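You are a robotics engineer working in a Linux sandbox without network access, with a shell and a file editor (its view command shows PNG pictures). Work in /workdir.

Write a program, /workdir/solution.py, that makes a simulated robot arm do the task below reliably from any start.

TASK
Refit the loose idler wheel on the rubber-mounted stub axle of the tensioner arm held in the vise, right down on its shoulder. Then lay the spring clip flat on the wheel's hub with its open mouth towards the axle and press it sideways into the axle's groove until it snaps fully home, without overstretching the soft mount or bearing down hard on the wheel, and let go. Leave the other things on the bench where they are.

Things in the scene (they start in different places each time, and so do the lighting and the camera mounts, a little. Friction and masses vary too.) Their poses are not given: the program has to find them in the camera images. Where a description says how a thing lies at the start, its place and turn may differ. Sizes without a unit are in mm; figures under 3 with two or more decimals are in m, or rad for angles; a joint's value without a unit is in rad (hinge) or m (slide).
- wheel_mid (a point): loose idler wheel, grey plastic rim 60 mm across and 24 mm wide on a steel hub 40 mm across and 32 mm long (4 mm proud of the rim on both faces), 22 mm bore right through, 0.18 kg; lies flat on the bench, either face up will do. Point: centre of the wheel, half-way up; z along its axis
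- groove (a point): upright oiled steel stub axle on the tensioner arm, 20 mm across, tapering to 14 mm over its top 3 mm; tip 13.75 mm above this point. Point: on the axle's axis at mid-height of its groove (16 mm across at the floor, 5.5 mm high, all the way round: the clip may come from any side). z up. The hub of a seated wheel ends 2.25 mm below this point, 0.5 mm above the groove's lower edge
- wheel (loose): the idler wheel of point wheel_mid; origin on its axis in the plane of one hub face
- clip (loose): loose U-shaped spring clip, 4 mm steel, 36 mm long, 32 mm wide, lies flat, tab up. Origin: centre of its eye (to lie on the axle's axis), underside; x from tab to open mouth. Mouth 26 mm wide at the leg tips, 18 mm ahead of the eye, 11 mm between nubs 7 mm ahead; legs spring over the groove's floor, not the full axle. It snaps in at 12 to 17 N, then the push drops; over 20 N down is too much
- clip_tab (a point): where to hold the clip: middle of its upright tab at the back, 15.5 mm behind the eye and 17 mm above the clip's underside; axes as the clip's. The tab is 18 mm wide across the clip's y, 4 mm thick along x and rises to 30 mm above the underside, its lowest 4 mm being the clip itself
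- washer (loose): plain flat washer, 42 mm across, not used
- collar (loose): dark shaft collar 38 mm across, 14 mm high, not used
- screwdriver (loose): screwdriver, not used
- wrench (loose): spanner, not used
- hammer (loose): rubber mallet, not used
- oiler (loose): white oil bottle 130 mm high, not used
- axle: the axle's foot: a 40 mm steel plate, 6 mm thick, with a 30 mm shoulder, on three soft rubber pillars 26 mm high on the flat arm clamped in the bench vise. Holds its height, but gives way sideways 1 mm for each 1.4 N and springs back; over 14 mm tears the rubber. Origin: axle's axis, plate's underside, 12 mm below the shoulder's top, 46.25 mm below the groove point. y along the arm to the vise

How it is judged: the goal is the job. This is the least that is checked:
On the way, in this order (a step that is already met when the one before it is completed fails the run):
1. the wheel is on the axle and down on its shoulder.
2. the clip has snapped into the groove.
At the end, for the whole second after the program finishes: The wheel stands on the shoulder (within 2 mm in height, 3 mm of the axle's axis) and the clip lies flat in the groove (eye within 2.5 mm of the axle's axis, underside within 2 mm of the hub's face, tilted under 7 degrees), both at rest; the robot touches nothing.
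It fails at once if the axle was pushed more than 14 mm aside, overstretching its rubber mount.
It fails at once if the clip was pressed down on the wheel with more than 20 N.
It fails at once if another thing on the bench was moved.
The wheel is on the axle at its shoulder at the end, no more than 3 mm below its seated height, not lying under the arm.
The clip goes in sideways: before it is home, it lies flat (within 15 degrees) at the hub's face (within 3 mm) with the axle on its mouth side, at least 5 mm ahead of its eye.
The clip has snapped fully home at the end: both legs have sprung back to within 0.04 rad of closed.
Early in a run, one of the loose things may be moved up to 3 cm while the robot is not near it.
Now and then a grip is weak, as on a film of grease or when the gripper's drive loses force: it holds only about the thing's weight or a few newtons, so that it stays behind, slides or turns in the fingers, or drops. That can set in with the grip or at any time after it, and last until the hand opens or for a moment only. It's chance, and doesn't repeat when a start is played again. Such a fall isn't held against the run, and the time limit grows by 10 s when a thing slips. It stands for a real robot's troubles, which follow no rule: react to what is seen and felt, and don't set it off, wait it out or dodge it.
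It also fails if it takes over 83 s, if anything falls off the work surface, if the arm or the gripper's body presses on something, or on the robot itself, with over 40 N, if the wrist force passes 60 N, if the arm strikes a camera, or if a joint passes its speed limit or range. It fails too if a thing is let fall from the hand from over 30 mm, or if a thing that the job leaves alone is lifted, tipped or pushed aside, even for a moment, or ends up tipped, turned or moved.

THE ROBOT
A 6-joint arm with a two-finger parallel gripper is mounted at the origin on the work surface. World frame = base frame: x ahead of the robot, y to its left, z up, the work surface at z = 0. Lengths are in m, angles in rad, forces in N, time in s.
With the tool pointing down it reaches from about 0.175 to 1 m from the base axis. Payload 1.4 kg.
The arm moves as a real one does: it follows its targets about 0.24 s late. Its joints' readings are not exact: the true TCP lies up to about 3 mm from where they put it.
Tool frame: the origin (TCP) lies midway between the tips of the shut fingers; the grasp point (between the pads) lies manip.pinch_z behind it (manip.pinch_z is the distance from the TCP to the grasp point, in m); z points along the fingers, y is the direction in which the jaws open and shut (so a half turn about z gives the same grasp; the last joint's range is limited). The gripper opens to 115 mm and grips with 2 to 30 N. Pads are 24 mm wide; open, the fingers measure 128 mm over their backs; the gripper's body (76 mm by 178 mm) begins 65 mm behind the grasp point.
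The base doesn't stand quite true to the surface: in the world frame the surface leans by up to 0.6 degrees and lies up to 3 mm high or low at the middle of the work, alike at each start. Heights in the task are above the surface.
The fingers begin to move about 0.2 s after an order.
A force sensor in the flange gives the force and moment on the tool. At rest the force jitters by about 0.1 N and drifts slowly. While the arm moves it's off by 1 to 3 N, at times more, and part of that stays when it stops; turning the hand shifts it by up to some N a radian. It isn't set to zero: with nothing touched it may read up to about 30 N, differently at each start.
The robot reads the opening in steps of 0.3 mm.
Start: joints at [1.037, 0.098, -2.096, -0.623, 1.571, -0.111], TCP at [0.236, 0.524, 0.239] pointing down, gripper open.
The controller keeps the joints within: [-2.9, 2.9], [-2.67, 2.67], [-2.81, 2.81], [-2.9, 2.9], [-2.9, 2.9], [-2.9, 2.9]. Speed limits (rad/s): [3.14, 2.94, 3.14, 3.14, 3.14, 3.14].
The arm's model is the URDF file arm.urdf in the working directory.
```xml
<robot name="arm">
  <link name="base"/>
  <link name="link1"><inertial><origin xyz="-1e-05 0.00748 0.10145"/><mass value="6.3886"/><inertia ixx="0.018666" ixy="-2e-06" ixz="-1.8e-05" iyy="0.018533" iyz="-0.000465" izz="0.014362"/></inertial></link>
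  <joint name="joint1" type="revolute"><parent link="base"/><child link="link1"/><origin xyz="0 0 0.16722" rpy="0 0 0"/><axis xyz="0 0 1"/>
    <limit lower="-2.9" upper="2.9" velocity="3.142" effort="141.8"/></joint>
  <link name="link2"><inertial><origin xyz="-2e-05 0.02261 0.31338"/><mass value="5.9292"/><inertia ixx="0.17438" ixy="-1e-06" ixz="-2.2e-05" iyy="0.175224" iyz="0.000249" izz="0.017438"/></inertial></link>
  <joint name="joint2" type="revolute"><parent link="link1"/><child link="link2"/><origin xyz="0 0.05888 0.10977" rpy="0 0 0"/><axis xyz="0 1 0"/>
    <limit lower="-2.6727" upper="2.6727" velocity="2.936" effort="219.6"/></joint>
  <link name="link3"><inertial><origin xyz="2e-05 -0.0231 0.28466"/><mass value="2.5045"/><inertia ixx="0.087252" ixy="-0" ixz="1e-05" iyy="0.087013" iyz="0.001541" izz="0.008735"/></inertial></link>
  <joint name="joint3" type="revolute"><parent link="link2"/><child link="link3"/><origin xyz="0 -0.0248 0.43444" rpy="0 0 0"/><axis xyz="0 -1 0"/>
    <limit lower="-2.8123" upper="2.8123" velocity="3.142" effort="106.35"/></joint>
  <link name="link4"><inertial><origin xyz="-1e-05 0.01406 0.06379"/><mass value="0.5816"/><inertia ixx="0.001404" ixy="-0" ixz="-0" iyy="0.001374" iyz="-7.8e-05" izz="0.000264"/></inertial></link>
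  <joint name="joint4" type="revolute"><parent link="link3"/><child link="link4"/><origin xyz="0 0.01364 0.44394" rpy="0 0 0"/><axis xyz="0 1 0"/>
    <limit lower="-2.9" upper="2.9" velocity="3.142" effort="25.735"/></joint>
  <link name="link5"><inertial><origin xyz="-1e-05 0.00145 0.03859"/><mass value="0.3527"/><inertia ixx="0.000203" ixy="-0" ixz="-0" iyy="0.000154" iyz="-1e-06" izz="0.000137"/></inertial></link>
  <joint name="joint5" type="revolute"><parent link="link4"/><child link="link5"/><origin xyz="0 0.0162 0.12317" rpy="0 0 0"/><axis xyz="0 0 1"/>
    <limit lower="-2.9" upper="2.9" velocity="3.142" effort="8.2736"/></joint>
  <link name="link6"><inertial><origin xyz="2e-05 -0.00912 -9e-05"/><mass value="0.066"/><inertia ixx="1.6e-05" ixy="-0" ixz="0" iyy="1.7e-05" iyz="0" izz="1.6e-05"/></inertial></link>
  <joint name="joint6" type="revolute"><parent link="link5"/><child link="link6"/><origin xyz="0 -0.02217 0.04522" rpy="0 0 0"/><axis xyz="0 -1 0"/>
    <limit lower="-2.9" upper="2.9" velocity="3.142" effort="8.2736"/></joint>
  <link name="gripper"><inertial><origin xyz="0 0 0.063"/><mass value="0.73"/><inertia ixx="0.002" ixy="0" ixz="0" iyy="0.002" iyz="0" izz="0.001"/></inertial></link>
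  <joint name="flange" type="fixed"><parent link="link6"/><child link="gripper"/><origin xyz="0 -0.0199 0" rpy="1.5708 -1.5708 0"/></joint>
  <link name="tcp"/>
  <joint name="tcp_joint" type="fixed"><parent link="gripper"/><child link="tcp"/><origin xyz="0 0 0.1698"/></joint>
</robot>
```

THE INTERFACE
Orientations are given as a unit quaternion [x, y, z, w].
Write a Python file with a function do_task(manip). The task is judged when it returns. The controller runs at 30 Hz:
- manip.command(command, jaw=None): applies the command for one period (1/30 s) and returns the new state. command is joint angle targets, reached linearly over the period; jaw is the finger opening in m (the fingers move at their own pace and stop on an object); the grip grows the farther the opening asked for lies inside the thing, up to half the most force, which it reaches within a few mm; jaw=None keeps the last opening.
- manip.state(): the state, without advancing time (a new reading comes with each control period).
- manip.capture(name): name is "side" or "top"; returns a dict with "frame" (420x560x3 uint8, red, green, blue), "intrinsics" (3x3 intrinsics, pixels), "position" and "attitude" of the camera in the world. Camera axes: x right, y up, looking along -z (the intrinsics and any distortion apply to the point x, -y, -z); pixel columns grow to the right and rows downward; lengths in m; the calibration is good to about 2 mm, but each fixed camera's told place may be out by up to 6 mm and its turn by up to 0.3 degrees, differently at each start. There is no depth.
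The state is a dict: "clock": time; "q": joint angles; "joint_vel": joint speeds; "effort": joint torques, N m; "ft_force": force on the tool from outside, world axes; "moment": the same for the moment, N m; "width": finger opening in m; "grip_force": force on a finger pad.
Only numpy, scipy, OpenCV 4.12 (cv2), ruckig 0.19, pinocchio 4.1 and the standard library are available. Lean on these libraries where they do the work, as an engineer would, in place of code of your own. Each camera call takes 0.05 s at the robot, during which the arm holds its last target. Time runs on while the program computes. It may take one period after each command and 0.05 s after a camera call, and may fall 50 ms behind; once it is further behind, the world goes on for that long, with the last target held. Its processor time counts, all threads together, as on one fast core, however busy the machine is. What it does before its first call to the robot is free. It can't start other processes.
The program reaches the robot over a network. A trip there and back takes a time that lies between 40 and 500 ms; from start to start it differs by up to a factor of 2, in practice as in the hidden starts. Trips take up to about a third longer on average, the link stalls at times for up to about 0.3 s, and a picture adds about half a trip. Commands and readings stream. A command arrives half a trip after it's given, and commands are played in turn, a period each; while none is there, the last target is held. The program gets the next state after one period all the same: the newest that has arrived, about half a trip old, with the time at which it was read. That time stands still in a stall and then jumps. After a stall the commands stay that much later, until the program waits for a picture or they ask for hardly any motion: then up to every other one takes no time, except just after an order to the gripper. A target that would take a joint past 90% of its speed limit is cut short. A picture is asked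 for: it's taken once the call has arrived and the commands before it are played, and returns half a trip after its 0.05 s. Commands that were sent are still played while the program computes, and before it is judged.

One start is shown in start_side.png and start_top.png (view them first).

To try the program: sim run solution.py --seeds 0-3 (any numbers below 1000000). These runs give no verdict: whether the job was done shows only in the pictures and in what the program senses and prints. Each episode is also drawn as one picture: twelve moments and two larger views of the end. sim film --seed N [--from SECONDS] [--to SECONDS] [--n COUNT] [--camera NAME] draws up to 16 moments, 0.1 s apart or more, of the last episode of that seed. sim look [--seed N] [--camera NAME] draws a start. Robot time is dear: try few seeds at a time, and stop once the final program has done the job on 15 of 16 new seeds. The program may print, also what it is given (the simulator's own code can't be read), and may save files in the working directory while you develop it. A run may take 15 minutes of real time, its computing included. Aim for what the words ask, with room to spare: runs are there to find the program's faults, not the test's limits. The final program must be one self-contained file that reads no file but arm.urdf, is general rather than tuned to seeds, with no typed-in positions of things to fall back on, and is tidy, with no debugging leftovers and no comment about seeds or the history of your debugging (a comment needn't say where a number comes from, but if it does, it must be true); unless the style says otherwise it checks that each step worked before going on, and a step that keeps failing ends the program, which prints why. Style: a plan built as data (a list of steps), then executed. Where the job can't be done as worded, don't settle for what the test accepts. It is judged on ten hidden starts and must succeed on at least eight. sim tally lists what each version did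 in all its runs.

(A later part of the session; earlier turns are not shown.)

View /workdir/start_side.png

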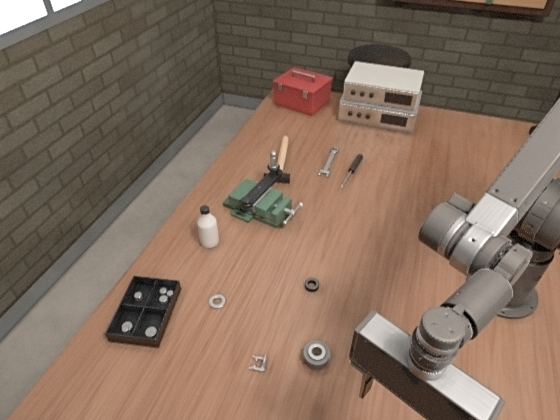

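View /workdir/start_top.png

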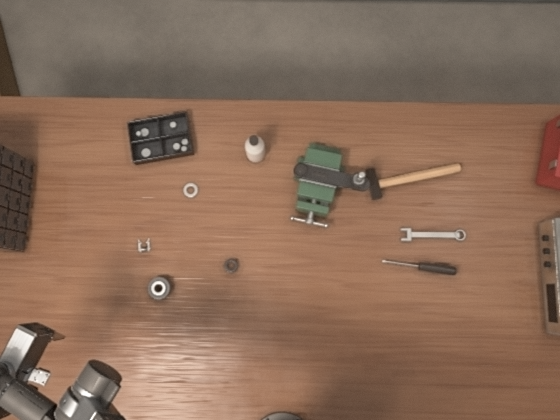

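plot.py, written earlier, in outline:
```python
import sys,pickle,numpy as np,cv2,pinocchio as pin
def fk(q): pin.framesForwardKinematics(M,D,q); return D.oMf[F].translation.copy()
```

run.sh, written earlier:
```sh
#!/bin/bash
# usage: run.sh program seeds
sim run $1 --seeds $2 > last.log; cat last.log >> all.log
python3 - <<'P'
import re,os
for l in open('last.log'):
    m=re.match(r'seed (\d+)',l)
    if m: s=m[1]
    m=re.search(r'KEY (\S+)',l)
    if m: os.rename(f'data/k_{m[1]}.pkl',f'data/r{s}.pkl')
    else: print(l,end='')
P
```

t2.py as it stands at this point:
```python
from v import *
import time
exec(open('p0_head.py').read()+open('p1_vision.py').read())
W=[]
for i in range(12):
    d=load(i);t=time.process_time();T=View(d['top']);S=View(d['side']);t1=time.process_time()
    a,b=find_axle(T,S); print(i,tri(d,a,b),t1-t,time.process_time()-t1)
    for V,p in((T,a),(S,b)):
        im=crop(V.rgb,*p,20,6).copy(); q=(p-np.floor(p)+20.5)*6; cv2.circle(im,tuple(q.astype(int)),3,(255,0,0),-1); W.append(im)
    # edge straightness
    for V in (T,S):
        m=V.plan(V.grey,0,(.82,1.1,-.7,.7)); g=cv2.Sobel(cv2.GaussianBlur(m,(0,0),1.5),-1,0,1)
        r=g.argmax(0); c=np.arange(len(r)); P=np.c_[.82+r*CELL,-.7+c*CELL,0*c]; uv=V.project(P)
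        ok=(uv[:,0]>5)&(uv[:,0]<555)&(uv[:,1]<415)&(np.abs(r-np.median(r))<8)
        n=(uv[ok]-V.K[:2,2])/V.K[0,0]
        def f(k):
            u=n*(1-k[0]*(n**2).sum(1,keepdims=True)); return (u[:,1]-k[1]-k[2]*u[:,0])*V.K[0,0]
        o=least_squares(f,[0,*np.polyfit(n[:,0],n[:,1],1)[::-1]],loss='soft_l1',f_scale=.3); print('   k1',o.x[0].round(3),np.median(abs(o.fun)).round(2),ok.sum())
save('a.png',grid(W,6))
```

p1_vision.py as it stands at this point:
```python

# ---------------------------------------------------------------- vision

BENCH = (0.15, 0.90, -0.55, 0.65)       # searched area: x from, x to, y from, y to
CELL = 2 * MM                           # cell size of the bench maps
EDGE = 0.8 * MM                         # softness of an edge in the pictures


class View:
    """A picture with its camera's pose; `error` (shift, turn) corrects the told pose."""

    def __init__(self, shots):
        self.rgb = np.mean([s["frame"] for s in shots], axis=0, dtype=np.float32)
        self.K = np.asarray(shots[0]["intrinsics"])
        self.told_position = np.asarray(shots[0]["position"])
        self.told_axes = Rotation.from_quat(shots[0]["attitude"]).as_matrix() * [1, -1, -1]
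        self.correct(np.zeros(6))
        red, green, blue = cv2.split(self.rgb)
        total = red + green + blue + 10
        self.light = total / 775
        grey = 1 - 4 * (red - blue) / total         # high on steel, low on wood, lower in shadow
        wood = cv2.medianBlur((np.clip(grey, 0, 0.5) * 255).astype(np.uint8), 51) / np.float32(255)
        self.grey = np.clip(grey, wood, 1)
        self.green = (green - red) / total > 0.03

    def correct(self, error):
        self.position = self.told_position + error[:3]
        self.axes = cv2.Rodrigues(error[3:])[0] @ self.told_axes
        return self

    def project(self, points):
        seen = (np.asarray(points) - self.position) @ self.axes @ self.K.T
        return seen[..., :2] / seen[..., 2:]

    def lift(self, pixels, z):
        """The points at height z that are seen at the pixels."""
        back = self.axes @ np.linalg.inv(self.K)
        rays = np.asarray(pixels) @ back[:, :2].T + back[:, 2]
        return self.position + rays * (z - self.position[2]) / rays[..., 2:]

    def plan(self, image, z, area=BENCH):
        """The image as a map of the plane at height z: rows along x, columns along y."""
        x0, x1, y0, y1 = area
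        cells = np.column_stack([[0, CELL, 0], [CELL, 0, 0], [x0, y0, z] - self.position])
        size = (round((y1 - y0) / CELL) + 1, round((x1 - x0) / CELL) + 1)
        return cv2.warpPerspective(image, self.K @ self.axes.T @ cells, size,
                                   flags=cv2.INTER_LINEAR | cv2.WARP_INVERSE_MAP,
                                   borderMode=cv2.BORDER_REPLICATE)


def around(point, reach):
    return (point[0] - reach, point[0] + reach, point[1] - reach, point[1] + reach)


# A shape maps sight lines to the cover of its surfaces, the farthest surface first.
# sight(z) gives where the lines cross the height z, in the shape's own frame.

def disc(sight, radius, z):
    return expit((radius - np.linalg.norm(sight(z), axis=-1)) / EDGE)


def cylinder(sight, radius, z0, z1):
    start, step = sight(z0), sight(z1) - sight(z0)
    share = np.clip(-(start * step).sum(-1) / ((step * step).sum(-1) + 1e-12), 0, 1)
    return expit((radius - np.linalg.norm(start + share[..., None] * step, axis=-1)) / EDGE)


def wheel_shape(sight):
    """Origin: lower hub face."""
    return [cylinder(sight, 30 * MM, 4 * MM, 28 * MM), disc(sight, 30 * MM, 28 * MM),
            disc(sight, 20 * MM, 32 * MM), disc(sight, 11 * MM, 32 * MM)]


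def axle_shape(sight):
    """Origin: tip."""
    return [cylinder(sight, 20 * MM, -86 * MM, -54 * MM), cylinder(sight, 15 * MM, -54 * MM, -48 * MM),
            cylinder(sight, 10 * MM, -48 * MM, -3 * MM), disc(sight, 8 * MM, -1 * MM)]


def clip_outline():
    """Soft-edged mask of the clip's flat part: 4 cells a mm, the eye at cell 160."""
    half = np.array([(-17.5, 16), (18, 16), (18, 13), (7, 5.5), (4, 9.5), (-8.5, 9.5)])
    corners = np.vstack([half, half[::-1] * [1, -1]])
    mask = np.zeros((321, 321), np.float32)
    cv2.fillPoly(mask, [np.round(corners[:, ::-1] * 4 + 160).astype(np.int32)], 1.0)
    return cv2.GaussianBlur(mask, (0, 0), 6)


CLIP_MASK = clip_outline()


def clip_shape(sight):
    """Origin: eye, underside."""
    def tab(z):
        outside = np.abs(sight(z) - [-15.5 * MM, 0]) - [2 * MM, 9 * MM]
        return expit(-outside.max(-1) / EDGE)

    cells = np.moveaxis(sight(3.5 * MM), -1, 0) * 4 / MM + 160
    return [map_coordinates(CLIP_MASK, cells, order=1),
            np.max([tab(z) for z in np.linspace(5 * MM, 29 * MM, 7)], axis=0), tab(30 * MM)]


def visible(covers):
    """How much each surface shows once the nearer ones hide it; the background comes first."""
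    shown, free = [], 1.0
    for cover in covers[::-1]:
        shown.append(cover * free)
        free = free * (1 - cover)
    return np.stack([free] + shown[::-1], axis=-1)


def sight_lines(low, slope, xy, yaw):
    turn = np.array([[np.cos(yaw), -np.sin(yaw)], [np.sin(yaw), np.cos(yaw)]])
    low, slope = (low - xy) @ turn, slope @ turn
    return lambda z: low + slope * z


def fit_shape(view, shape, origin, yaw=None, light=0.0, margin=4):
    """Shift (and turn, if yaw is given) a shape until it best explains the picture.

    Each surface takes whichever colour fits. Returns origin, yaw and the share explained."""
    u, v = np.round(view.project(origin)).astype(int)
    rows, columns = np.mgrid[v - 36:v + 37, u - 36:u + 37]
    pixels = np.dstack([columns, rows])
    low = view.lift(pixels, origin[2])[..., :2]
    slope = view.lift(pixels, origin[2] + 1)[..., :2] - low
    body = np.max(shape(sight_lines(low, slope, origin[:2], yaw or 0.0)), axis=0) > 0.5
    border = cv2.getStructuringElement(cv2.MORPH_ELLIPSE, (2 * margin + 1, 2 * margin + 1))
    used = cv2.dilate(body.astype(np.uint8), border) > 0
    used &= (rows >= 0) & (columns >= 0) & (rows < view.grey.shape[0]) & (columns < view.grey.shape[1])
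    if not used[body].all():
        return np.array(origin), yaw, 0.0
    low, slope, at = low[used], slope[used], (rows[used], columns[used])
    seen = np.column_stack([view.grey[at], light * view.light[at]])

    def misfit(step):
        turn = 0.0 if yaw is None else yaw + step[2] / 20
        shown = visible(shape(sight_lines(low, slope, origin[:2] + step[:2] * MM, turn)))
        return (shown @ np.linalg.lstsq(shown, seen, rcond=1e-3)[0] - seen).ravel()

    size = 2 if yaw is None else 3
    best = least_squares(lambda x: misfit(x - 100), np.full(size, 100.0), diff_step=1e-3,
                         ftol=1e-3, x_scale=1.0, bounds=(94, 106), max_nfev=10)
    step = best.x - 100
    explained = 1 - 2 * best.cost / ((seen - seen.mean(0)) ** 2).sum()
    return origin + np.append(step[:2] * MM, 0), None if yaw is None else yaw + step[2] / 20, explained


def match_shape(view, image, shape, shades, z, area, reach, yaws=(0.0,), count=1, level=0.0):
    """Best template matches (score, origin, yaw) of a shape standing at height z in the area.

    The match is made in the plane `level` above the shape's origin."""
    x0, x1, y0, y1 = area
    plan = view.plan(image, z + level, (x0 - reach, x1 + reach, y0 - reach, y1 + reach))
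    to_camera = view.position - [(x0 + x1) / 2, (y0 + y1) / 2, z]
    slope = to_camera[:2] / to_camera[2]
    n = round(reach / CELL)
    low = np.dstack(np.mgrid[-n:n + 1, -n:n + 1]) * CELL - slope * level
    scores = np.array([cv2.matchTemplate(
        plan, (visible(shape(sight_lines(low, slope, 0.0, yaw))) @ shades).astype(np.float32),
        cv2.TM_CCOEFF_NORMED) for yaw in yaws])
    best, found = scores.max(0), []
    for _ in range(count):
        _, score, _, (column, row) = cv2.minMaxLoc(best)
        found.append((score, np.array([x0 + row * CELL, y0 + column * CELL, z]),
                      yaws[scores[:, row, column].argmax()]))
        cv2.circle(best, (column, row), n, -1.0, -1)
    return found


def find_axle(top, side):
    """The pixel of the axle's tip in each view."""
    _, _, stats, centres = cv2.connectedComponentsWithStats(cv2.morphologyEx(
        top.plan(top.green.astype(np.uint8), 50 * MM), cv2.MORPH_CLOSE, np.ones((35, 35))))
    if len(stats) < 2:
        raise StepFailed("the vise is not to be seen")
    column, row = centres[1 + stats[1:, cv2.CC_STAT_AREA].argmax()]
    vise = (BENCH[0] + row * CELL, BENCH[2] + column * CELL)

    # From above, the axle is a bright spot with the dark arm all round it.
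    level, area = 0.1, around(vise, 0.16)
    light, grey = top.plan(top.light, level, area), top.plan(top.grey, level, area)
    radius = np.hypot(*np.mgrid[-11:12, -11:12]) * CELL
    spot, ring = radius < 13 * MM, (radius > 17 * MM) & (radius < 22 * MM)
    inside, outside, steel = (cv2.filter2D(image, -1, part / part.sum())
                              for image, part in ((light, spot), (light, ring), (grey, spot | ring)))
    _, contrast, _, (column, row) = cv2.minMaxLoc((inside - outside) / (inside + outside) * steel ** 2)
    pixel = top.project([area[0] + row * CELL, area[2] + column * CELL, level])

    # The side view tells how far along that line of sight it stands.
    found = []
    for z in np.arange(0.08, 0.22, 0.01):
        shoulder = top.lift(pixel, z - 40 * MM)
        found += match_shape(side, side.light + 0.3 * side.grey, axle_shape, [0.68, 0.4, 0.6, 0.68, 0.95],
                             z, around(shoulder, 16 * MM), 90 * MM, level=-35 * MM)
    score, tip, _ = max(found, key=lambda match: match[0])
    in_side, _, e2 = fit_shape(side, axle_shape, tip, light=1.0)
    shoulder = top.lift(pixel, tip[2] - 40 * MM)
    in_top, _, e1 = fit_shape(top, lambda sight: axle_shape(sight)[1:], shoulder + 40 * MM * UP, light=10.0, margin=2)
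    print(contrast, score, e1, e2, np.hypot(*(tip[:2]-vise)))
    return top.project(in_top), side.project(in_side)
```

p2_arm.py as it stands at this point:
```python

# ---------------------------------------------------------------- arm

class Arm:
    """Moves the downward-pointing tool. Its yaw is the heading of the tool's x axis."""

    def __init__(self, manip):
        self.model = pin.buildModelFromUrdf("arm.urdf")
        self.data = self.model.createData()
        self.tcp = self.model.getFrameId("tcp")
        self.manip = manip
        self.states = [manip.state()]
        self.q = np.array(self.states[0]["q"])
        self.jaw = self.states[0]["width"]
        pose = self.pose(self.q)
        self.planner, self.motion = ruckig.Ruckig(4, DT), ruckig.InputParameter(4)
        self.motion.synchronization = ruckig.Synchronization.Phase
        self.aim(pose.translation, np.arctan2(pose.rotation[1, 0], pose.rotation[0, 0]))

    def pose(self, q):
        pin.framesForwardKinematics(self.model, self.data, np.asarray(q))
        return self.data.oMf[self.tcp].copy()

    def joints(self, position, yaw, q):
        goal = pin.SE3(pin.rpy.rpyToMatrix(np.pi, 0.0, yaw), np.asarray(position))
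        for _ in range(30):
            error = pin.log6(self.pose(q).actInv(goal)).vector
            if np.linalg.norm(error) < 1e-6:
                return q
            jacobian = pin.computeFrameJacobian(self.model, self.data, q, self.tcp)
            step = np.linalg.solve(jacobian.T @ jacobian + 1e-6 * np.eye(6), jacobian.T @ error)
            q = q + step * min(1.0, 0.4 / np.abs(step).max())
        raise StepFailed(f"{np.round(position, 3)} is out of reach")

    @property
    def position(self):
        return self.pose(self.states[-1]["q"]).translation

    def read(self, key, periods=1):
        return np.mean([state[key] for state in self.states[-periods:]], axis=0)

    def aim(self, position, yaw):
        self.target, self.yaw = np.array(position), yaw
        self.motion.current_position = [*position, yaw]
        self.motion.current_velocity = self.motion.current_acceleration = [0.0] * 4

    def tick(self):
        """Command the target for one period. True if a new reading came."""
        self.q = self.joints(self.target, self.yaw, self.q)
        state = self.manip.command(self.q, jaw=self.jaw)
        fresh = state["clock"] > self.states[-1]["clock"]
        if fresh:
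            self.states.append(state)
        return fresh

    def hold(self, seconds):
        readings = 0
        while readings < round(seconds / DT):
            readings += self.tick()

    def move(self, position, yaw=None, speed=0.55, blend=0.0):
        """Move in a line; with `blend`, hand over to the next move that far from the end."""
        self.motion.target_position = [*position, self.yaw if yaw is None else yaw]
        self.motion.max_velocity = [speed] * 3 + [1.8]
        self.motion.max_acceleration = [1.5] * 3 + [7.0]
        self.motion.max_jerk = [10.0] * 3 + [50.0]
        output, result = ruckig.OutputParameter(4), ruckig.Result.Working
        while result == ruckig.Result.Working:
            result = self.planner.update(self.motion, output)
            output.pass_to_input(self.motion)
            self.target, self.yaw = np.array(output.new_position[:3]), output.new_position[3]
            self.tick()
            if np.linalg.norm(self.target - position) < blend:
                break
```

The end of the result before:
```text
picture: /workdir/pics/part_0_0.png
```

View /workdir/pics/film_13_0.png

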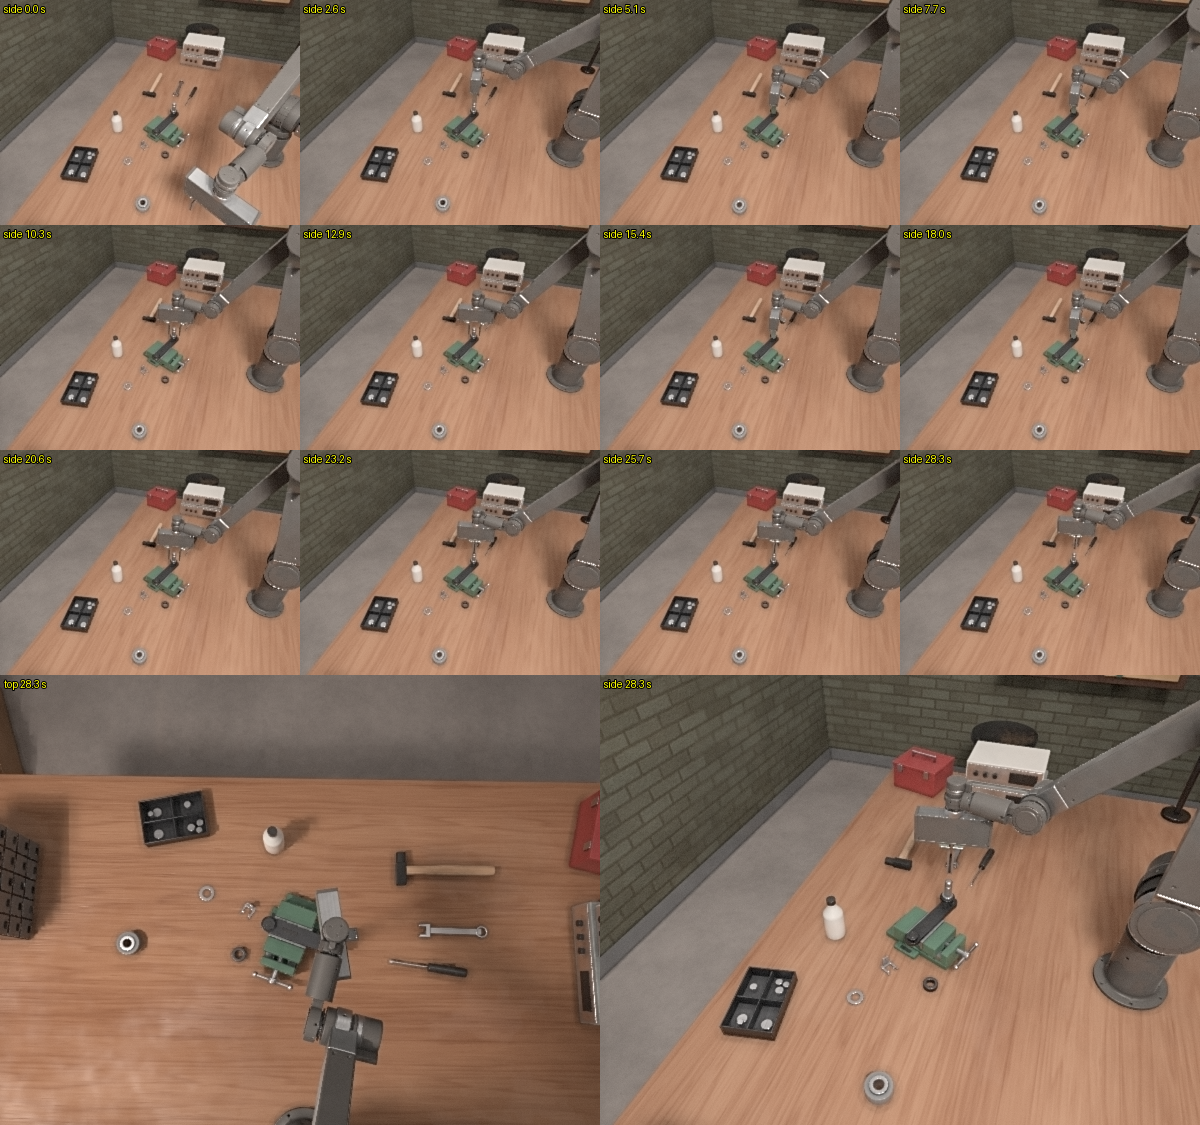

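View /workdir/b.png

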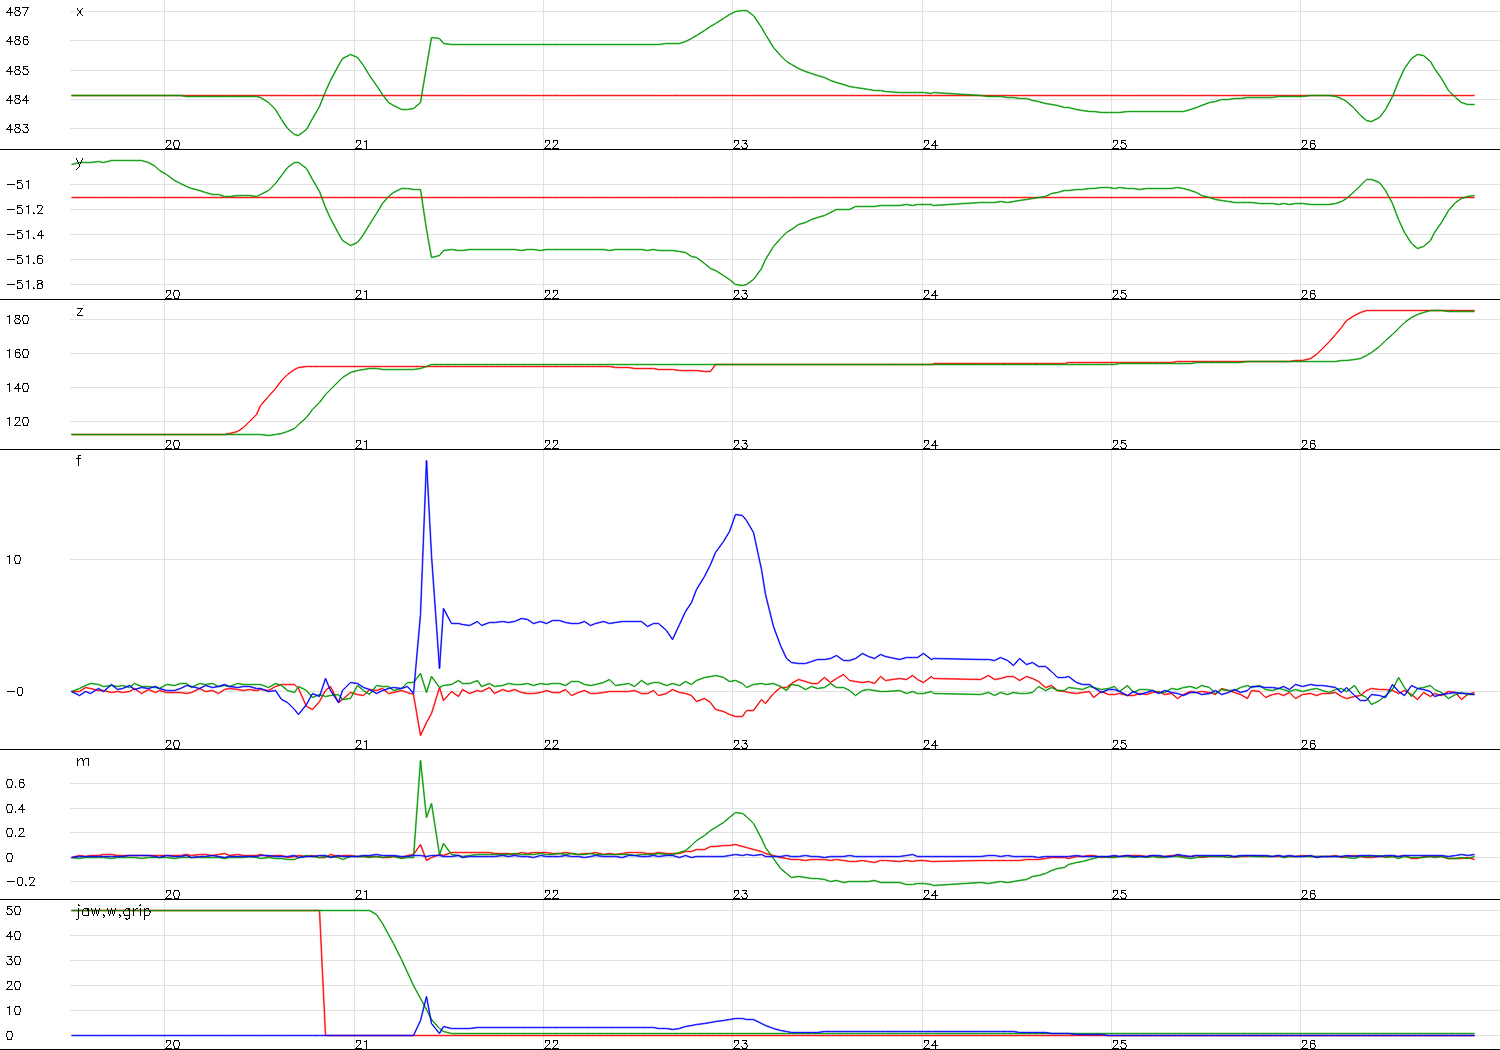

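```bash
cd /workdir; python3 -c "
from plot import *
np.set_printoptions(precision=2,suppress=True,linewidth=200)
d=get(0)
f0=d['f'][np.searchsorted(d['t'],20)];m0=d['m'][np.searchsorted(d['t'],20)]
for T in list(np.arange(1.8,5,.2))+list(np.arange(5,13,.5))+list(np.arange(20,26.1,.25)):
    i=np.searchsorted(d['t'],T)
    J=pin.computeFrameJacobian(M,D,d['q'][i],F,pin.LOCAL_WORLD_ALIGNED)
    print('%.2f'%T,d['p'][i]-d['c'][i],(d['q'][i]-d['qc'][i])*1e3,J[:3].T@(d['f'][i]-f0) if T>20 else '')
print(np.unique(np.diff(d['t']).round(3),return_counts=True))
k=(d['t']>4.5)&(d['t']<5.8);print(d['f'][k].std(0),d['m'][k].std(0)*1e3)
"
```

```text
1.80 [-24.32  63.98   6.07] [126.   -78.98 -55.2   23.54  -0.03  21.01] 
2.00 [-6.33 14.66  0.61] [ 27.06 -19.05 -15.46   5.96  -0.02   5.07] 
2.20 [-1.9   3.39  0.39] [ 5.97 -6.11 -4.81  1.28  0.01  1.1 ] 
2.40 [-0.49  1.51  0.62] [ 2.81 -3.03 -1.63  0.28  0.    0.28] 
2.60 [-0.17  0.6   0.13] [ 1.13 -0.87 -0.56  0.08  0.02  0.07] 
2.80 [-0.06  0.18  0.03] [ 0.32 -0.26 -0.19  0.03  0.01  0.03] 
3.00 [-0.02  0.04 11.79] [  0.06 -27.72  10.03  37.71   0.01   0.  ] 
3.20 [ 1.71 -0.39 38.9 ] [  0.04 -93.58  29.31 116.9    0.01   0.  ] 
3.40 [ 0.83 -0.18 44.94] [   0.04 -120.17   26.19  144.25    0.01    0.01] 
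3.60 [ 0.28 -0.05 19.79] [  0.03 -56.01  10.28  67.82   0.01  -0.  ] 
3.80 [-0.92  0.17  2.1 ] [-0.11 -8.43  1.92 16.27  0.01  0.  ] 
4.00 [ 0.6  -0.19  1.8 ] [-0.1  -3.92  1.05  3.02  0.01 -0.  ] 
4.20 [ 0.37 -0.14  1.  ] [-0.1  -2.03  0.3   0.59  0.02  0.02] 
4.40 [ 0.11 -0.08  0.27] [-0.11 -0.53  0.1   0.13  0.01  0.01] 
4.60 [ 0.05 -0.06  0.1 ] [-0.1  -0.18  0.05  0.03  0.01  0.  ] 
4.80 [ 0.01 -0.06  0.03] [-0.11 -0.06  0.01 -0.    0.01  0.01] 
5.00 [-0.   -0.04  0.01] [-0.09 -0.01 -0.   -0.    0.01  0.01] 
5.50 [-0.   -0.05  0.  ] [-0.1  -0.    0.    0.    0.01  0.  ] 
6.00 [-0.01 -0.09  0.01] [-0.11 -0.    0.   -0.02 -0.2  -0.  ] 
6.50 [-0.04 -0.3   0.01] [-0.14  0.02  0.01 -0.1  -1.1  -0.  ] 
7.00 [-0.03 -0.3   0.01] [-0.14  0.03  0.02 -0.09 -1.1   0.01] 
7.50 [-0.01 -0.15  0.01] [-0.1   0.   -0.   -0.1  -0.46  0.01] 
8.00 [-0.06  0.35  0.02] [  0.79  -0.21  -0.27  -0.17  -0.24 373.34] 
8.50 [-0.21  0.79 -0.13] [  1.6   -0.15  -0.62  -0.25  -0.25 573.57] 
9.00 [-0.35  0.63 -0.25] [ 1.2  -0.06 -0.83 -0.31 -0.24 79.16] 
9.50 [-0.13  0.08 -0.09] [ 0.11  0.01 -0.34 -0.31 -0.04  0.88] 
10.00 [ 0.04 -0.02  0.03] [-0.01  0.01 -0.04 -0.31 -0.02  0.01] 
10.50 [ 0.01 -0.    0.01] [-0.   -0.01 -0.01 -0.07  0.01 -0.  ] 
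11.00 [-0.  0. -0.] [-0.01 -0.   -0.01 -0.    0.03 -0.01] 
11.50 [0.16 0.05 0.06] [-0.01  0.09  0.26 -0.    0.43 -0.01] 
12.00 [0.17 0.05 0.07] [-0.01  0.09  0.28  0.    0.43 -0.  ] 
12.50 [0.15 0.04 0.06] [-0.01  0.07  0.25  0.01  0.38 -0.01] 
20.00 [-0.01  0.18 -0.06] [ 0.37  0.1  -0.01  0.03 -0.03  0.07] 
20.25 [-0.03  0.03 -0.06] [ 0.05  0.1  -0.01  0.04 -0.03 -0.  ] [ 0.05 -0.14  0.19 -0.07  0.03  0.  ]
20.50 [ -0.06   0.02 -17.13] [  0.    48.75  -7.24 -55.61   0.02   0.  ] [ 0.01 -0.11  0.21 -0.08  0.01 -0.  ]
20.75 [ -1.16   0.23 -29.55] [ -0.11  77.79 -15.34 -86.73   0.02  -0.  ] [-0.28  0.64 -0.93  0.36 -0.15 -0.  ]
21.00 [ 1.29 -0.36 -2.21] [ -0.11   8.57  -1.7  -15.91   0.02   0.  ] [-0.04 -0.24  0.18 -0.07 -0.02 -0.  ]
21.25 [-0.48  0.07 -1.72] [-0.11  3.47 -0.94 -2.23  0.02  0.  ] [-0.16 -0.09  0.21 -0.08 -0.06 -0.  ]
21.50 [ 1.76 -0.41  1.39] [-0.1   0.15  2.65 -1.63  0.28  0.  ] [-0.02 -2.45  2.31 -0.87 -0.01 -0.  ]
21.75 [ 1.76 -0.42  1.39] [-0.1   0.15  2.64 -1.64  0.25 -0.  ] [-0.04 -2.56  2.51 -0.95 -0.01 -0.  ]
22.00 [ 1.76 -0.42  1.39] [-0.11  0.15  2.64 -1.63  0.27 -0.  ] [-0.01 -2.5   2.4  -0.91  0.   -0.  ]
22.25 [ 1.76 -0.42  1.39] [-0.1   0.16  2.65 -1.63  0.25  0.01] [-0.06 -2.4   2.24 -0.84 -0.03 -0.  ]
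22.50 [ 1.75 -0.42  2.38] [-0.11 -2.45  3.29  1.64  0.26 -0.  ] [ 0.13 -2.53  2.31 -0.87  0.06  0.  ]
22.75 [ 1.85 -0.44  3.54] [-0.1  -5.27  3.71  3.93  0.26  0.  ] [ 0.1  -2.91  2.65 -1.    0.04  0.  ]
23.00 [ 2.89 -0.69 -0.03] [ -0.1    6.26   1.45 -13.91   0.26   0.01] [ 0.04 -6.25  4.99 -1.9  -0.03  0.  ]
23.25 [ 1.38 -0.33  0.06] [-0.11  2.78  1.18 -5.17  0.26  0.  ] [-0.08 -1.71  1.78 -0.67 -0.02 -0.  ]
23.50 [ 0.52 -0.12  0.06] [-0.11  0.95  0.77 -1.03  0.26  0.  ] [ 0.06 -1.26  1.53 -0.58  0.05 -0.  ]
23.75 [ 0.18 -0.07  0.07] [-0.11  0.21  0.25 -0.33  0.12  0.01] [-0.19 -1.25  1.51 -0.57 -0.06 -0.  ]
24.00 [ 0.09 -0.06 -0.03] [-0.1   0.27  0.06 -0.45  0.06 -0.  ] [-0.32 -1.46  1.77 -0.67 -0.11 -0.  ]
24.25 [-0.01 -0.04 -0.32] [-0.1   0.82 -0.21 -1.    0.02 -0.  ] [-0.32 -1.27  1.69 -0.64 -0.11 -0.  ]
24.50 [-0.1  -0.03 -0.51] [-0.1   1.14 -0.39 -1.24  0.01 -0.01] [-0.3  -1.3   1.67 -0.63 -0.1  -0.  ]
24.75 [-0.4   0.05 -0.73] [-0.1   1.03 -0.66 -0.42  0.01  0.  ] [-0.22 -0.52  0.59 -0.22 -0.09 -0.  ]
25.00 [-0.58  0.07 -0.88] [-0.11  1.05 -0.97 -0.35 -0.06  0.  ] [-0.08 -0.03 -0.02  0.01 -0.04 -0.  ]
25.25 [-0.55  0.07 -0.79] [-0.1   0.87 -1.12 -0.78 -0.05  0.  ] [-0.3   0.09  0.02 -0.01 -0.12 -0.  ]
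25.50 [-0.26  0.   -0.52] [-0.1   0.81 -0.65 -0.95 -0.05  0.  ] [-0.13  0.1  -0.06  0.02 -0.05 -0.  ]
25.75 [-0.07 -0.05 -0.36] [-0.11  0.8  -0.31 -0.99 -0.06 -0.  ] [-0.06 -0.15  0.21 -0.08 -0.02 -0.  ]
26.00 [-0.03 -0.05 -0.74] [-0.1   1.86 -0.53 -2.35 -0.06  0.01] [-0.27 -0.14  0.15 -0.06 -0.12 -0.  ]
(array([0.  , 0.01, 0.02, 0.03, 0.03, 0.04, 0.07, 0.1 , 0.12, 0.25]), array([ 12,   1,   1, 133, 513, 134,   2,   1,   1,   1]))
[0.12 0.15 0.14] [4.38 5.41 4.6 ]
```

```bash
cd /workdir; python3 - <<'E'
s=open('p1_vision.py').read()
s=s[:s.index('def find_axle')]
s+='''def find_axle(top, side):
    """The pixel of the axle's tip in each view."""
    _, _, stats, centres = cv2.connectedComponentsWithStats(cv2.morphologyEx(
        top.plan(top.green.astype(np.uint8), 50 * MM), cv2.MORPH_CLOSE, np.ones((35, 35))))
    if len(stats) < 2:
        raise StepFailed("the vise is not to be seen")
    column, row = centres[1 + stats[1:, cv2.CC_STAT_AREA].argmax()]
    vise = (BENCH[0] + row * CELL, BENCH[2] + column * CELL)

    # From above, the axle is a bright spot beside the vise with the dark arm all round it.
    level, area = 0.1, around(vise, 80 * CELL)
    light, grey = top.plan(top.light, level, area), top.plan(top.grey, level, area)
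    radius = np.hypot(*np.mgrid[-11:12, -11:12]) * CELL
    spot, ring = radius < 13 * MM, (radius > 17 * MM) & (radius < 22 * MM)
    inside, outside, steel = (cv2.filter2D(image, -1, part / part.sum())
                              for image, part in ((light, spot), (light, ring), (grey, spot | ring)))
    beside = np.abs(np.hypot(*np.mgrid[-80:81, -80:81]) * CELL - 0.115) < 0.04
    _, contrast, _, (column, row) = cv2.minMaxLoc((inside - outside) / (inside + outside) * steel ** 2 * beside)
    pixel = top.project([area[0] + row * CELL, area[2] + column * CELL, level])

    # The side view tells how far along that line of sight it stands.
    found = []
    for z in np.arange(0.09, 0.21, 0.01):
        found += match_shape(side, side.light + 0.3 * side.grey, axle_shape, [0.68, 0.4, 0.6, 0.68, 0.95],
                             z, around(top.lift(pixel, z - 40 * MM), 16 * MM), 90 * MM, level=-35 * MM)
    score, tip, _ = max(found, key=lambda match: match[0])
    if contrast < 0.05 or score < 0.3:
        raise StepFailed("the axle is not to be seen")
    in_side = fit_shape(side, axle_shape, tip, light=1.0)[0]
    in_top = fit_shape(top, lambda sight: axle_shape(sight)[1:],
                       top.lift(pixel, tip[2] - 40 * MM) + 40 * MM * UP, light=10.0, margin=2)[0]
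    return [top.project(in_top), side.project(in_side)]


def find_wheel(top, side):
    """The pixel of the wheel's upper hub face in each view (None where it is hidden)."""
    shades = [0, 0.8, 1, 1, 0.1]
    score, origin, _ = match_shape(top, top.grey, wheel_shape, shades, 0.0, BENCH, 42 * MM, level=28 * MM)[0]
    if score < 0.8:
        raise StepFailed("the wheel is not to be seen lying on the bench")
    origin = fit_shape(top, wheel_shape, origin, light=0.5)[0]
    score, other, _ = match_shape(side, side.grey, wheel_shape, shades, 0.0, around(origin, 24 * MM),
                                  46 * MM, level=28 * MM)[0]
    other, _, explained = fit_shape(side, wheel_shape, other, light=0.5)
    return [top.project(origin + 32 * MM * UP),
            side.project(other + 32 * MM * UP) if min(score, explained) > 0.8 else None]


def find_clip(top, side):
    """The pixel of the clip's eye in each view (None where it is hidden), and the clip's yaw."""
    matches = match_shape(top, top.grey, clip_shape, [0, 1, 0.8, 1], 0.0, BENCH, 28 * MM,
                          np.radians(np.arange(0, 360, 15)), count=4)
    origin, yaw, explained = max((fit_shape(top, clip_shape, origin, yaw) for _, origin, yaw in matches),
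                                 key=lambda fit: fit[2])
    if explained < 0.68:
        raise StepFailed("the clip is not to be seen lying on the bench")
    other = match_shape(side, side.grey, clip_shape, [0, 1, 0.3, 1], 0.0, around(origin, 24 * MM),
                        36 * MM, [yaw])[0][1]
    other, other_yaw, explained = fit_shape(side, clip_shape, other, yaw)
    if explained < 0.55 or abs(other_yaw - yaw) > 0.1:
        return [top.project(origin), None], yaw
    return [top.project(origin), side.project(other)], (yaw + other_yaw) / 2


def locate(views, sightings):
    """Place the sighted points while correcting both cameras' told poses.

    A sighting is (pixel in each view, expected point, uncertainty of that point along x, y, z)."""
    doubt = np.repeat([3 * MM, np.radians(0.15)], 3)

    def misfit(x):
        points = x[12:].reshape(-1, 3) * MM
        terms = [x[:12]] + [(point - expected) / spread for point, (_, expected, spread) in zip(points, sightings)]
        for i, view in enumerate(views):
            view = view.corrected(x[6 * i:6 * i + 6] * doubt)
            terms += [(view.project(point) - pixels[i]) / PIXEL_ERROR[i]
                      for point, (pixels, _, _) in zip(points, sightings) if pixels[i] is not None]
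        return np.concatenate(terms)

    start = [views[0].lift(pixels[0], expected[2]) / MM for pixels, expected, _ in sightings]
    return least_squares(misfit, np.concatenate([np.zeros(12), *start]), ftol=1e-4).x[12:].reshape(-1, 3) * MM

'''
s=s.replace('''; `error` (shift, turn) corrects the told pose."""''','."""').replace("told_position = np","position = np").replace("told_axes = Rot","axes = Rot").replace("        self.correct(np.zeros(6))\n","")
a=s.index("    def correct(");b=s.index("    def project")
s=s[:a]+'''    def corrected(self, error):
        """This view with its camera shifted by error[:3] and turned by error[3:]."""
        view = copy.copy(self)
        view.position = self.position + error[:3]
        view.axes = cv2.Rodrigues(error[3:])[0] @ self.axes
        return view

'''+s[b:]
s=s.replace("EDGE = 0.8","PIXEL_ERROR = (0.3, 0.7)                # of a point found in the top and the side view\nEDGE = 0.8")
open('p1_vision.py','w').write(s)
s=open('p0_head.py').read()
s="import copy\nfrom collections import Counter, namedtuple\n\n"+s
open('p0_head.py','w').write(s)
s=open('p2_arm.py').read()
s+='''    def settle(self, within=0.5 * MM):
        """Wait until the arm has caught up with its target."""
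        for _ in range(round(1.5 / DT)):
            self.hold(DT)
            if np.linalg.norm(self.position - self.target) < within and abs(self.read("q") - self.q).max() < 0.01:
                break

    def travel(self, position, yaw, height):
        """Go up to the height, across, and down to the position."""
        self.move([*self.target[:2], height], blend=20 * MM)
        self.move([*position[:2], height], yaw, blend=20 * MM)
        self.move(position, yaw)

    def touch(self, lowest, speed, force):
        """Go down until the tool is pushed up by the force: the height of that, or None."""
        zero = self.read("ft_force", 4)[2]
        waited = 0.0
        while waited < LAG:
            self.aim([*self.target[:2], max(lowest, self.target[2] - speed * DT)], self.yaw)
            self.hold(DT)
            waited += DT * (self.target[2] == lowest)
            if self.read("ft_force", 2)[2] - zero > force:
                height = self.position[2]
                self.aim([*self.target[:2], height], self.yaw)
                return height
        return None

    def set_jaw(self, opening):
        """Open the fingers, or shut them on nothing."""
        self.jaw = opening
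        for _ in range(round(2 / DT)):
            self.hold(DT)
            if abs(self.read("width") - opening) < 1 * MM:
                return
        raise StepFailed("the fingers are blocked")

    def holds(self, width):
        return abs(self.read("width") - width) < 2 * MM and self.read("grip_force", 3) > FIRM_GRIP

    def bearing(self, position):
        """The heading of the arm's plane with the tool at the position."""
        turn = np.arctan2(position[1], position[0])
        return self.joints(position, turn, np.array([turn, *self.q[1:5], 0.0]))[0]

'''
s=s.replace("class Arm:","LAG = 0.35              # from a command to the reading that shows it\nFIRM_GRIP = 10.0\n\n\nclass Arm:")
open('p2_arm.py','w').write(s)
E
cat > p3_job.py <<'E'

# ---------------------------------------------------------------- job

AXLE_WIDTH = 20 * MM
MOUNT_STIFFNESS = 1.4 / MM
TIP_OVER_SHOULDER = 48 * MM
TIP_OVER_HUB = 16 * MM
WHEEL_WIDTH = 60 * MM
WHEEL_HEIGHT = 32 * MM
WHEEL_JAW = 78 * MM
WHEEL_HOLD = 9 * MM         # fingertips above the wheel's lower face
CLIP_THICKNESS = 4 * MM
TAB_WIDTH = 18 * MM
CLIP_HOLD = 20.5 * MM       # tool axis behind the eye, so that the pads stay clear of the axle
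CLIP_START = 23 * MM        # eye short of the axle when the clip is laid on the hub


class Job:
    def __init__(self, manip):
        self.manip = manip
        self.arm = Arm(manip)
        self.marks = {}

    def look(self):
        self.views = [View([self.manip.capture(name)]) for name in CAMERAS]
        return self.views

    def place_of(self, pixels, height, spread):
        sighting = (pixels, height * UP, np.array([10, 10, spread]))
        return locate(self.views, [sighting, *self.marks.values()])[0]

    def travel(self, position, yaw):
        self.arm.travel(position, yaw, self.tip[2] + 50 * MM)

    def see_axle(self):
        self.axle_pixels = find_axle(*self.look())
        self.tip = self.place_of(self.axle_pixels, 0.0, 10)
        print('DBG tip', self.tip / MM)

    def pinch(self, width):
        """Shut the fingers slowly on a round thing; returns how far along their travel it stood."""
        arm = self.arm
        along, across = heading(arm.yaw), heading(arm.yaw + np.pi / 2)
        force, moment = arm.read("ft_force", 4), arm.read("moment", 4)
        offset = None
        for _ in range(round(2.5 / DT)):
            arm.jaw = max(width - 6 * MM, arm.jaw - 40 * MM * DT)
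            arm.hold(DT)
            lean = (arm.read("moment") - moment) @ along
            if offset is None and abs(lean) > 0.04:
                offset = np.sign(lean) * max(0.0, arm.read("width", 2) - width) / 2
            if arm.read("grip_force", 2) > FIRM_GRIP or abs((arm.read("ft_force", 2) - force) @ across) > 5:
                break
        print('DBG pinch', (offset or 0) / MM, (arm.read("ft_force", 2) - force) @ across / 1.4, arm.read("width"), arm.read("grip_force"))
        return across * ((offset or 0.0) + (arm.position - arm.target) @ across)

    def feel_axle(self):
        arm = self.arm
        yaw = arm.bearing(self.tip) + np.pi / 4
        arm.jaw = 52 * MM
        self.travel(self.tip + 25 * MM * UP, yaw)
        arm.settle(3 * MM)
        arm.move(self.tip - 15 * MM * UP, speed=0.15)
        for turn in (-np.pi / 2, 0):
            arm.settle()
            shift = self.pinch(AXLE_WIDTH)
            arm.set_jaw(46 * MM)
            arm.move(arm.target + shift, arm.yaw + turn)
        self.tip[:2] = arm.target[:2]
        self.marks["axle"] = (self.axle_pixels, self.tip.copy(), np.array([1, 1, 50]) * MM)
        print('DBG tip', self.tip / MM)

    def see_wheel(self):
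        self.wheel_pixels = find_wheel(*self.look())
        self.wheel = self.place_of(self.wheel_pixels, WHEEL_HEIGHT, 3 * MM)
        print('DBG wheel', self.wheel / MM)

    def grasp_wheel(self):
        arm = self.arm
        yaw = arm.bearing(self.wheel) - np.pi / 4
        arm.jaw = WHEEL_JAW
        self.travel([*self.wheel[:2], WHEEL_HEIGHT + 10 * MM], yaw)
        arm.settle(3 * MM)
        if arm.touch(WHEEL_HOLD + 8 * MM, 20 * MM, 4.0) is not None:
            raise StepFailed("a finger came down on something")
        arm.settle()
        shift = self.pinch(WHEEL_WIDTH)
        arm.set_jaw(WHEEL_JAW)
        arm.move([*arm.target[:2], WHEEL_HOLD], yaw + np.pi / 2)
        arm.settle()
        shift += self.pinch(WHEEL_WIDTH)
        self.marks["wheel"] = (self.wheel_pixels, np.append((arm.target + shift)[:2], WHEEL_HEIGHT), np.array([0.5, 0.5, 3]) * MM)
        print('DBG wheelfelt', self.marks['wheel'][1] / MM)

    def fit_wheel(self):
        arm = self.arm
        self.travel(self.tip + 30 * MM * UP, arm.bearing(self.tip) + np.pi / 4)
        arm.settle(1 * MM)
        if not arm.holds(WHEEL_WIDTH):
            raise StepFailed("lost the wheel")
        print('DBG', arm.touch(self.tip[2] - 10 * MM, 20 * MM, 8.0))
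        z = arm.touch(self.tip[2] - 60 * MM, 15 * MM, 4.0)
        print('DBG seat', z)
        arm.hold(0.3)
        arm.set_jaw(WHEEL_JAW)
        self.tip[2] = z - WHEEL_HOLD + TIP_OVER_SHOULDER

    def check_wheel(self):
        arm = self.arm
        arm.move(self.tip + (10 * MM - TIP_OVER_HUB) * UP)
        arm.set_jaw(28 * MM)
        self.hub = arm.touch(self.tip[2] - 30 * MM, 10 * MM, 2.5)
        arm.move([*self.tip[:2], self.hub + TIP_OVER_HUB + 5 * MM])
        arm.settle(2 * MM)
        arm.set_jaw(2 * MM)
        self.tip[2] = arm.touch(self.hub, 10 * MM, 2.5)
        print('DBG hub', self.hub, self.tip[2])
        arm.move(self.tip + 30 * MM * UP)
        self.marks["axle"] = (self.axle_pixels, self.tip.copy(), np.array([1, 1, 5]) * MM)

    def see_clip(self):
        pixels, self.clip_yaw = find_clip(*self.look())
        self.clip = self.place_of(pixels, 0.0, 3 * MM)
        print('DBG clip', self.clip / MM, self.clip_yaw)

    def grasp_clip(self):
        arm = self.arm
        bearing = arm.bearing(self.clip)
        self.half_turns = np.pi * np.round((bearing - self.clip_yaw) / np.pi)
        spot = self.clip - CLIP_HOLD * heading(self.clip_yaw)
        arm.jaw = 32 * MM
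        self.travel([*spot[:2], 40 * MM], self.clip_yaw + self.half_turns)
        arm.settle(2 * MM)
        if arm.touch(16 * MM, 20 * MM, 4.0) is not None:
            raise StepFailed("a finger came down on something")
        arm.settle()
        self.pinch(TAB_WIDTH)
        arm.set_jaw(TAB_WIDTH + 2.5 * MM)
        z = arm.touch(-8 * MM, 8 * MM, 2.0)
        print('DBG cliptop', z)
        arm.hold(0.3)
        self.pinch(TAB_WIDTH)

    def lay_clip(self):
        arm = self.arm
        bearing = arm.bearing(self.tip)
        self.push = heading(bearing + np.pi / 2)
        spot = self.tip - (CLIP_START + CLIP_HOLD) * self.push
        level = self.hub + CLIP_THICKNESS
        self.travel([*spot[:2], level + 22 * MM], bearing + np.pi / 2 * np.cos(self.half_turns))
        arm.settle(1 * MM)
        self.look()
        if not arm.holds(TAB_WIDTH):
            raise StepFailed("lost the clip")
        print('DBG', arm.touch(level + 3 * MM, 12 * MM, 3))
        z = arm.touch(level - 3 * MM, 4 * MM, 1.5)
        print('DBG lay', z, level)
        arm.hold(.5)

    def press_clip(self):
        arm = self.arm
        zero = arm.read("ft_force", 6)
        peak = 0
        while True:
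            f = arm.read("ft_force", 2) - zero
            force = -f @ self.push
            peak = max(peak, force)
            eye = (arm.position - self.tip) @ self.push + CLIP_HOLD
            if force > 17.5 or f[2] > 12 or peak - force > 5 or eye > 8 * MM:
                break
            arm.aim(arm.target + self.push * DT * np.interp(force, [5, 10, 15], [8, 3, 1.5]) * MM, arm.yaw)
            arm.hold(DT)
        print('DBG push', peak, f, eye)
        arm.hold(1)
        force = -(arm.read("ft_force", 6) - zero) @ self.push
        arm.move(arm.target - self.push * force / MOUNT_STIFFNESS, speed=.01)
        p = arm.target.copy()
        arm.move(p + self.push * 4 * MM, speed=.005)
        arm.move(p - self.push * 4 * MM, speed=.005)
        arm.move(p, speed=.005)
        arm.hold(.5)
        arm.set_jaw(34 * MM)
        arm.move(arm.target + .08 * UP)
        arm.hold(.5)
        self.look()


def do_task(manip):
    job = Job(manip)
    for n in 'see_axle feel_axle see_wheel grasp_wheel fit_wheel check_wheel see_clip grasp_clip lay_clip press_clip'.split():
        print(n, job.arm.read('clock'))
        getattr(job, n)()
E
cat > mk.sh <<'E'
cat p0_head.py p1_vision.py p2_arm.py p3_job.py logwrap.py > exp.py
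E
sh mk.sh; ./run.sh exp.py 2; python3 plot.py 2
```

View /workdir/a.png

```text
seed 2: ran (61.17 s, 0.14 s of it while the program computed)
  peaks (forces smoothed over 0.04 s; joint_speed as a share of its limit): {'wrist_N': 21.93, 'joint_speed': 0.83}
  printed:
    see_axle 0.0
    DBG tip [ 423.74936153 -154.16196271  134.65748904]
    feel_axle 0.0
    DBG pinch -1.408249999999998 -0.8811952987329487 0.019802999999999998 15.001318082213402
    DBG pinch -3.776 -3.1426166836593485 0.019802999999999998 14.993983386084437
    DBG tip [ 420.07384766 -156.9581175   134.65748904]
    see_wheel 9.2667
    DBG wheel [473.08457901 349.48279508  30.64672661]
    grasp_wheel 9.2667
    DBG pinch 0.0 0.11003710883769152 0.058547999999999996 14.998819667380303
    DBG pinch 0.0 -0.15286219438063858 0.060557 15.004690434124086
    DBG wheelfelt [473.0679909  349.48439868  32.        ]
    fit_wheel 17.9667
    DBG None
    DBG seat 0.10890220709653911
    check_wheel 25.5
    DBG hub 0.13350650375139933 0.14954887367674463
    see_clip 30.4333
    DBG clip [4.97657915e+02 2.83005338e+02 4.40790370e-01] 2.0126548255285277
    grasp_clip 30.4333
    DBG pinch 0.0 -0.22743591908052643 0.017506999999999998 14.998471587896347
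    DBG cliptop 0.004957890150779465
    DBG pinch 1.1884999999999986 2.2796502059168775 0.017793999999999997 15.419967008347157
    lay_clip 39.0333
    DBG None
    DBG lay 0.13713279387788485 0.13750650375139933
    press_clip 46.1417
    DBG push 16.153008135631296 [-1.85859318 -5.33452043 -1.64144066] 0.004623543464649587
seed 2 drawn, picture: /workdir/pics/film_14_2.png
1 run
```

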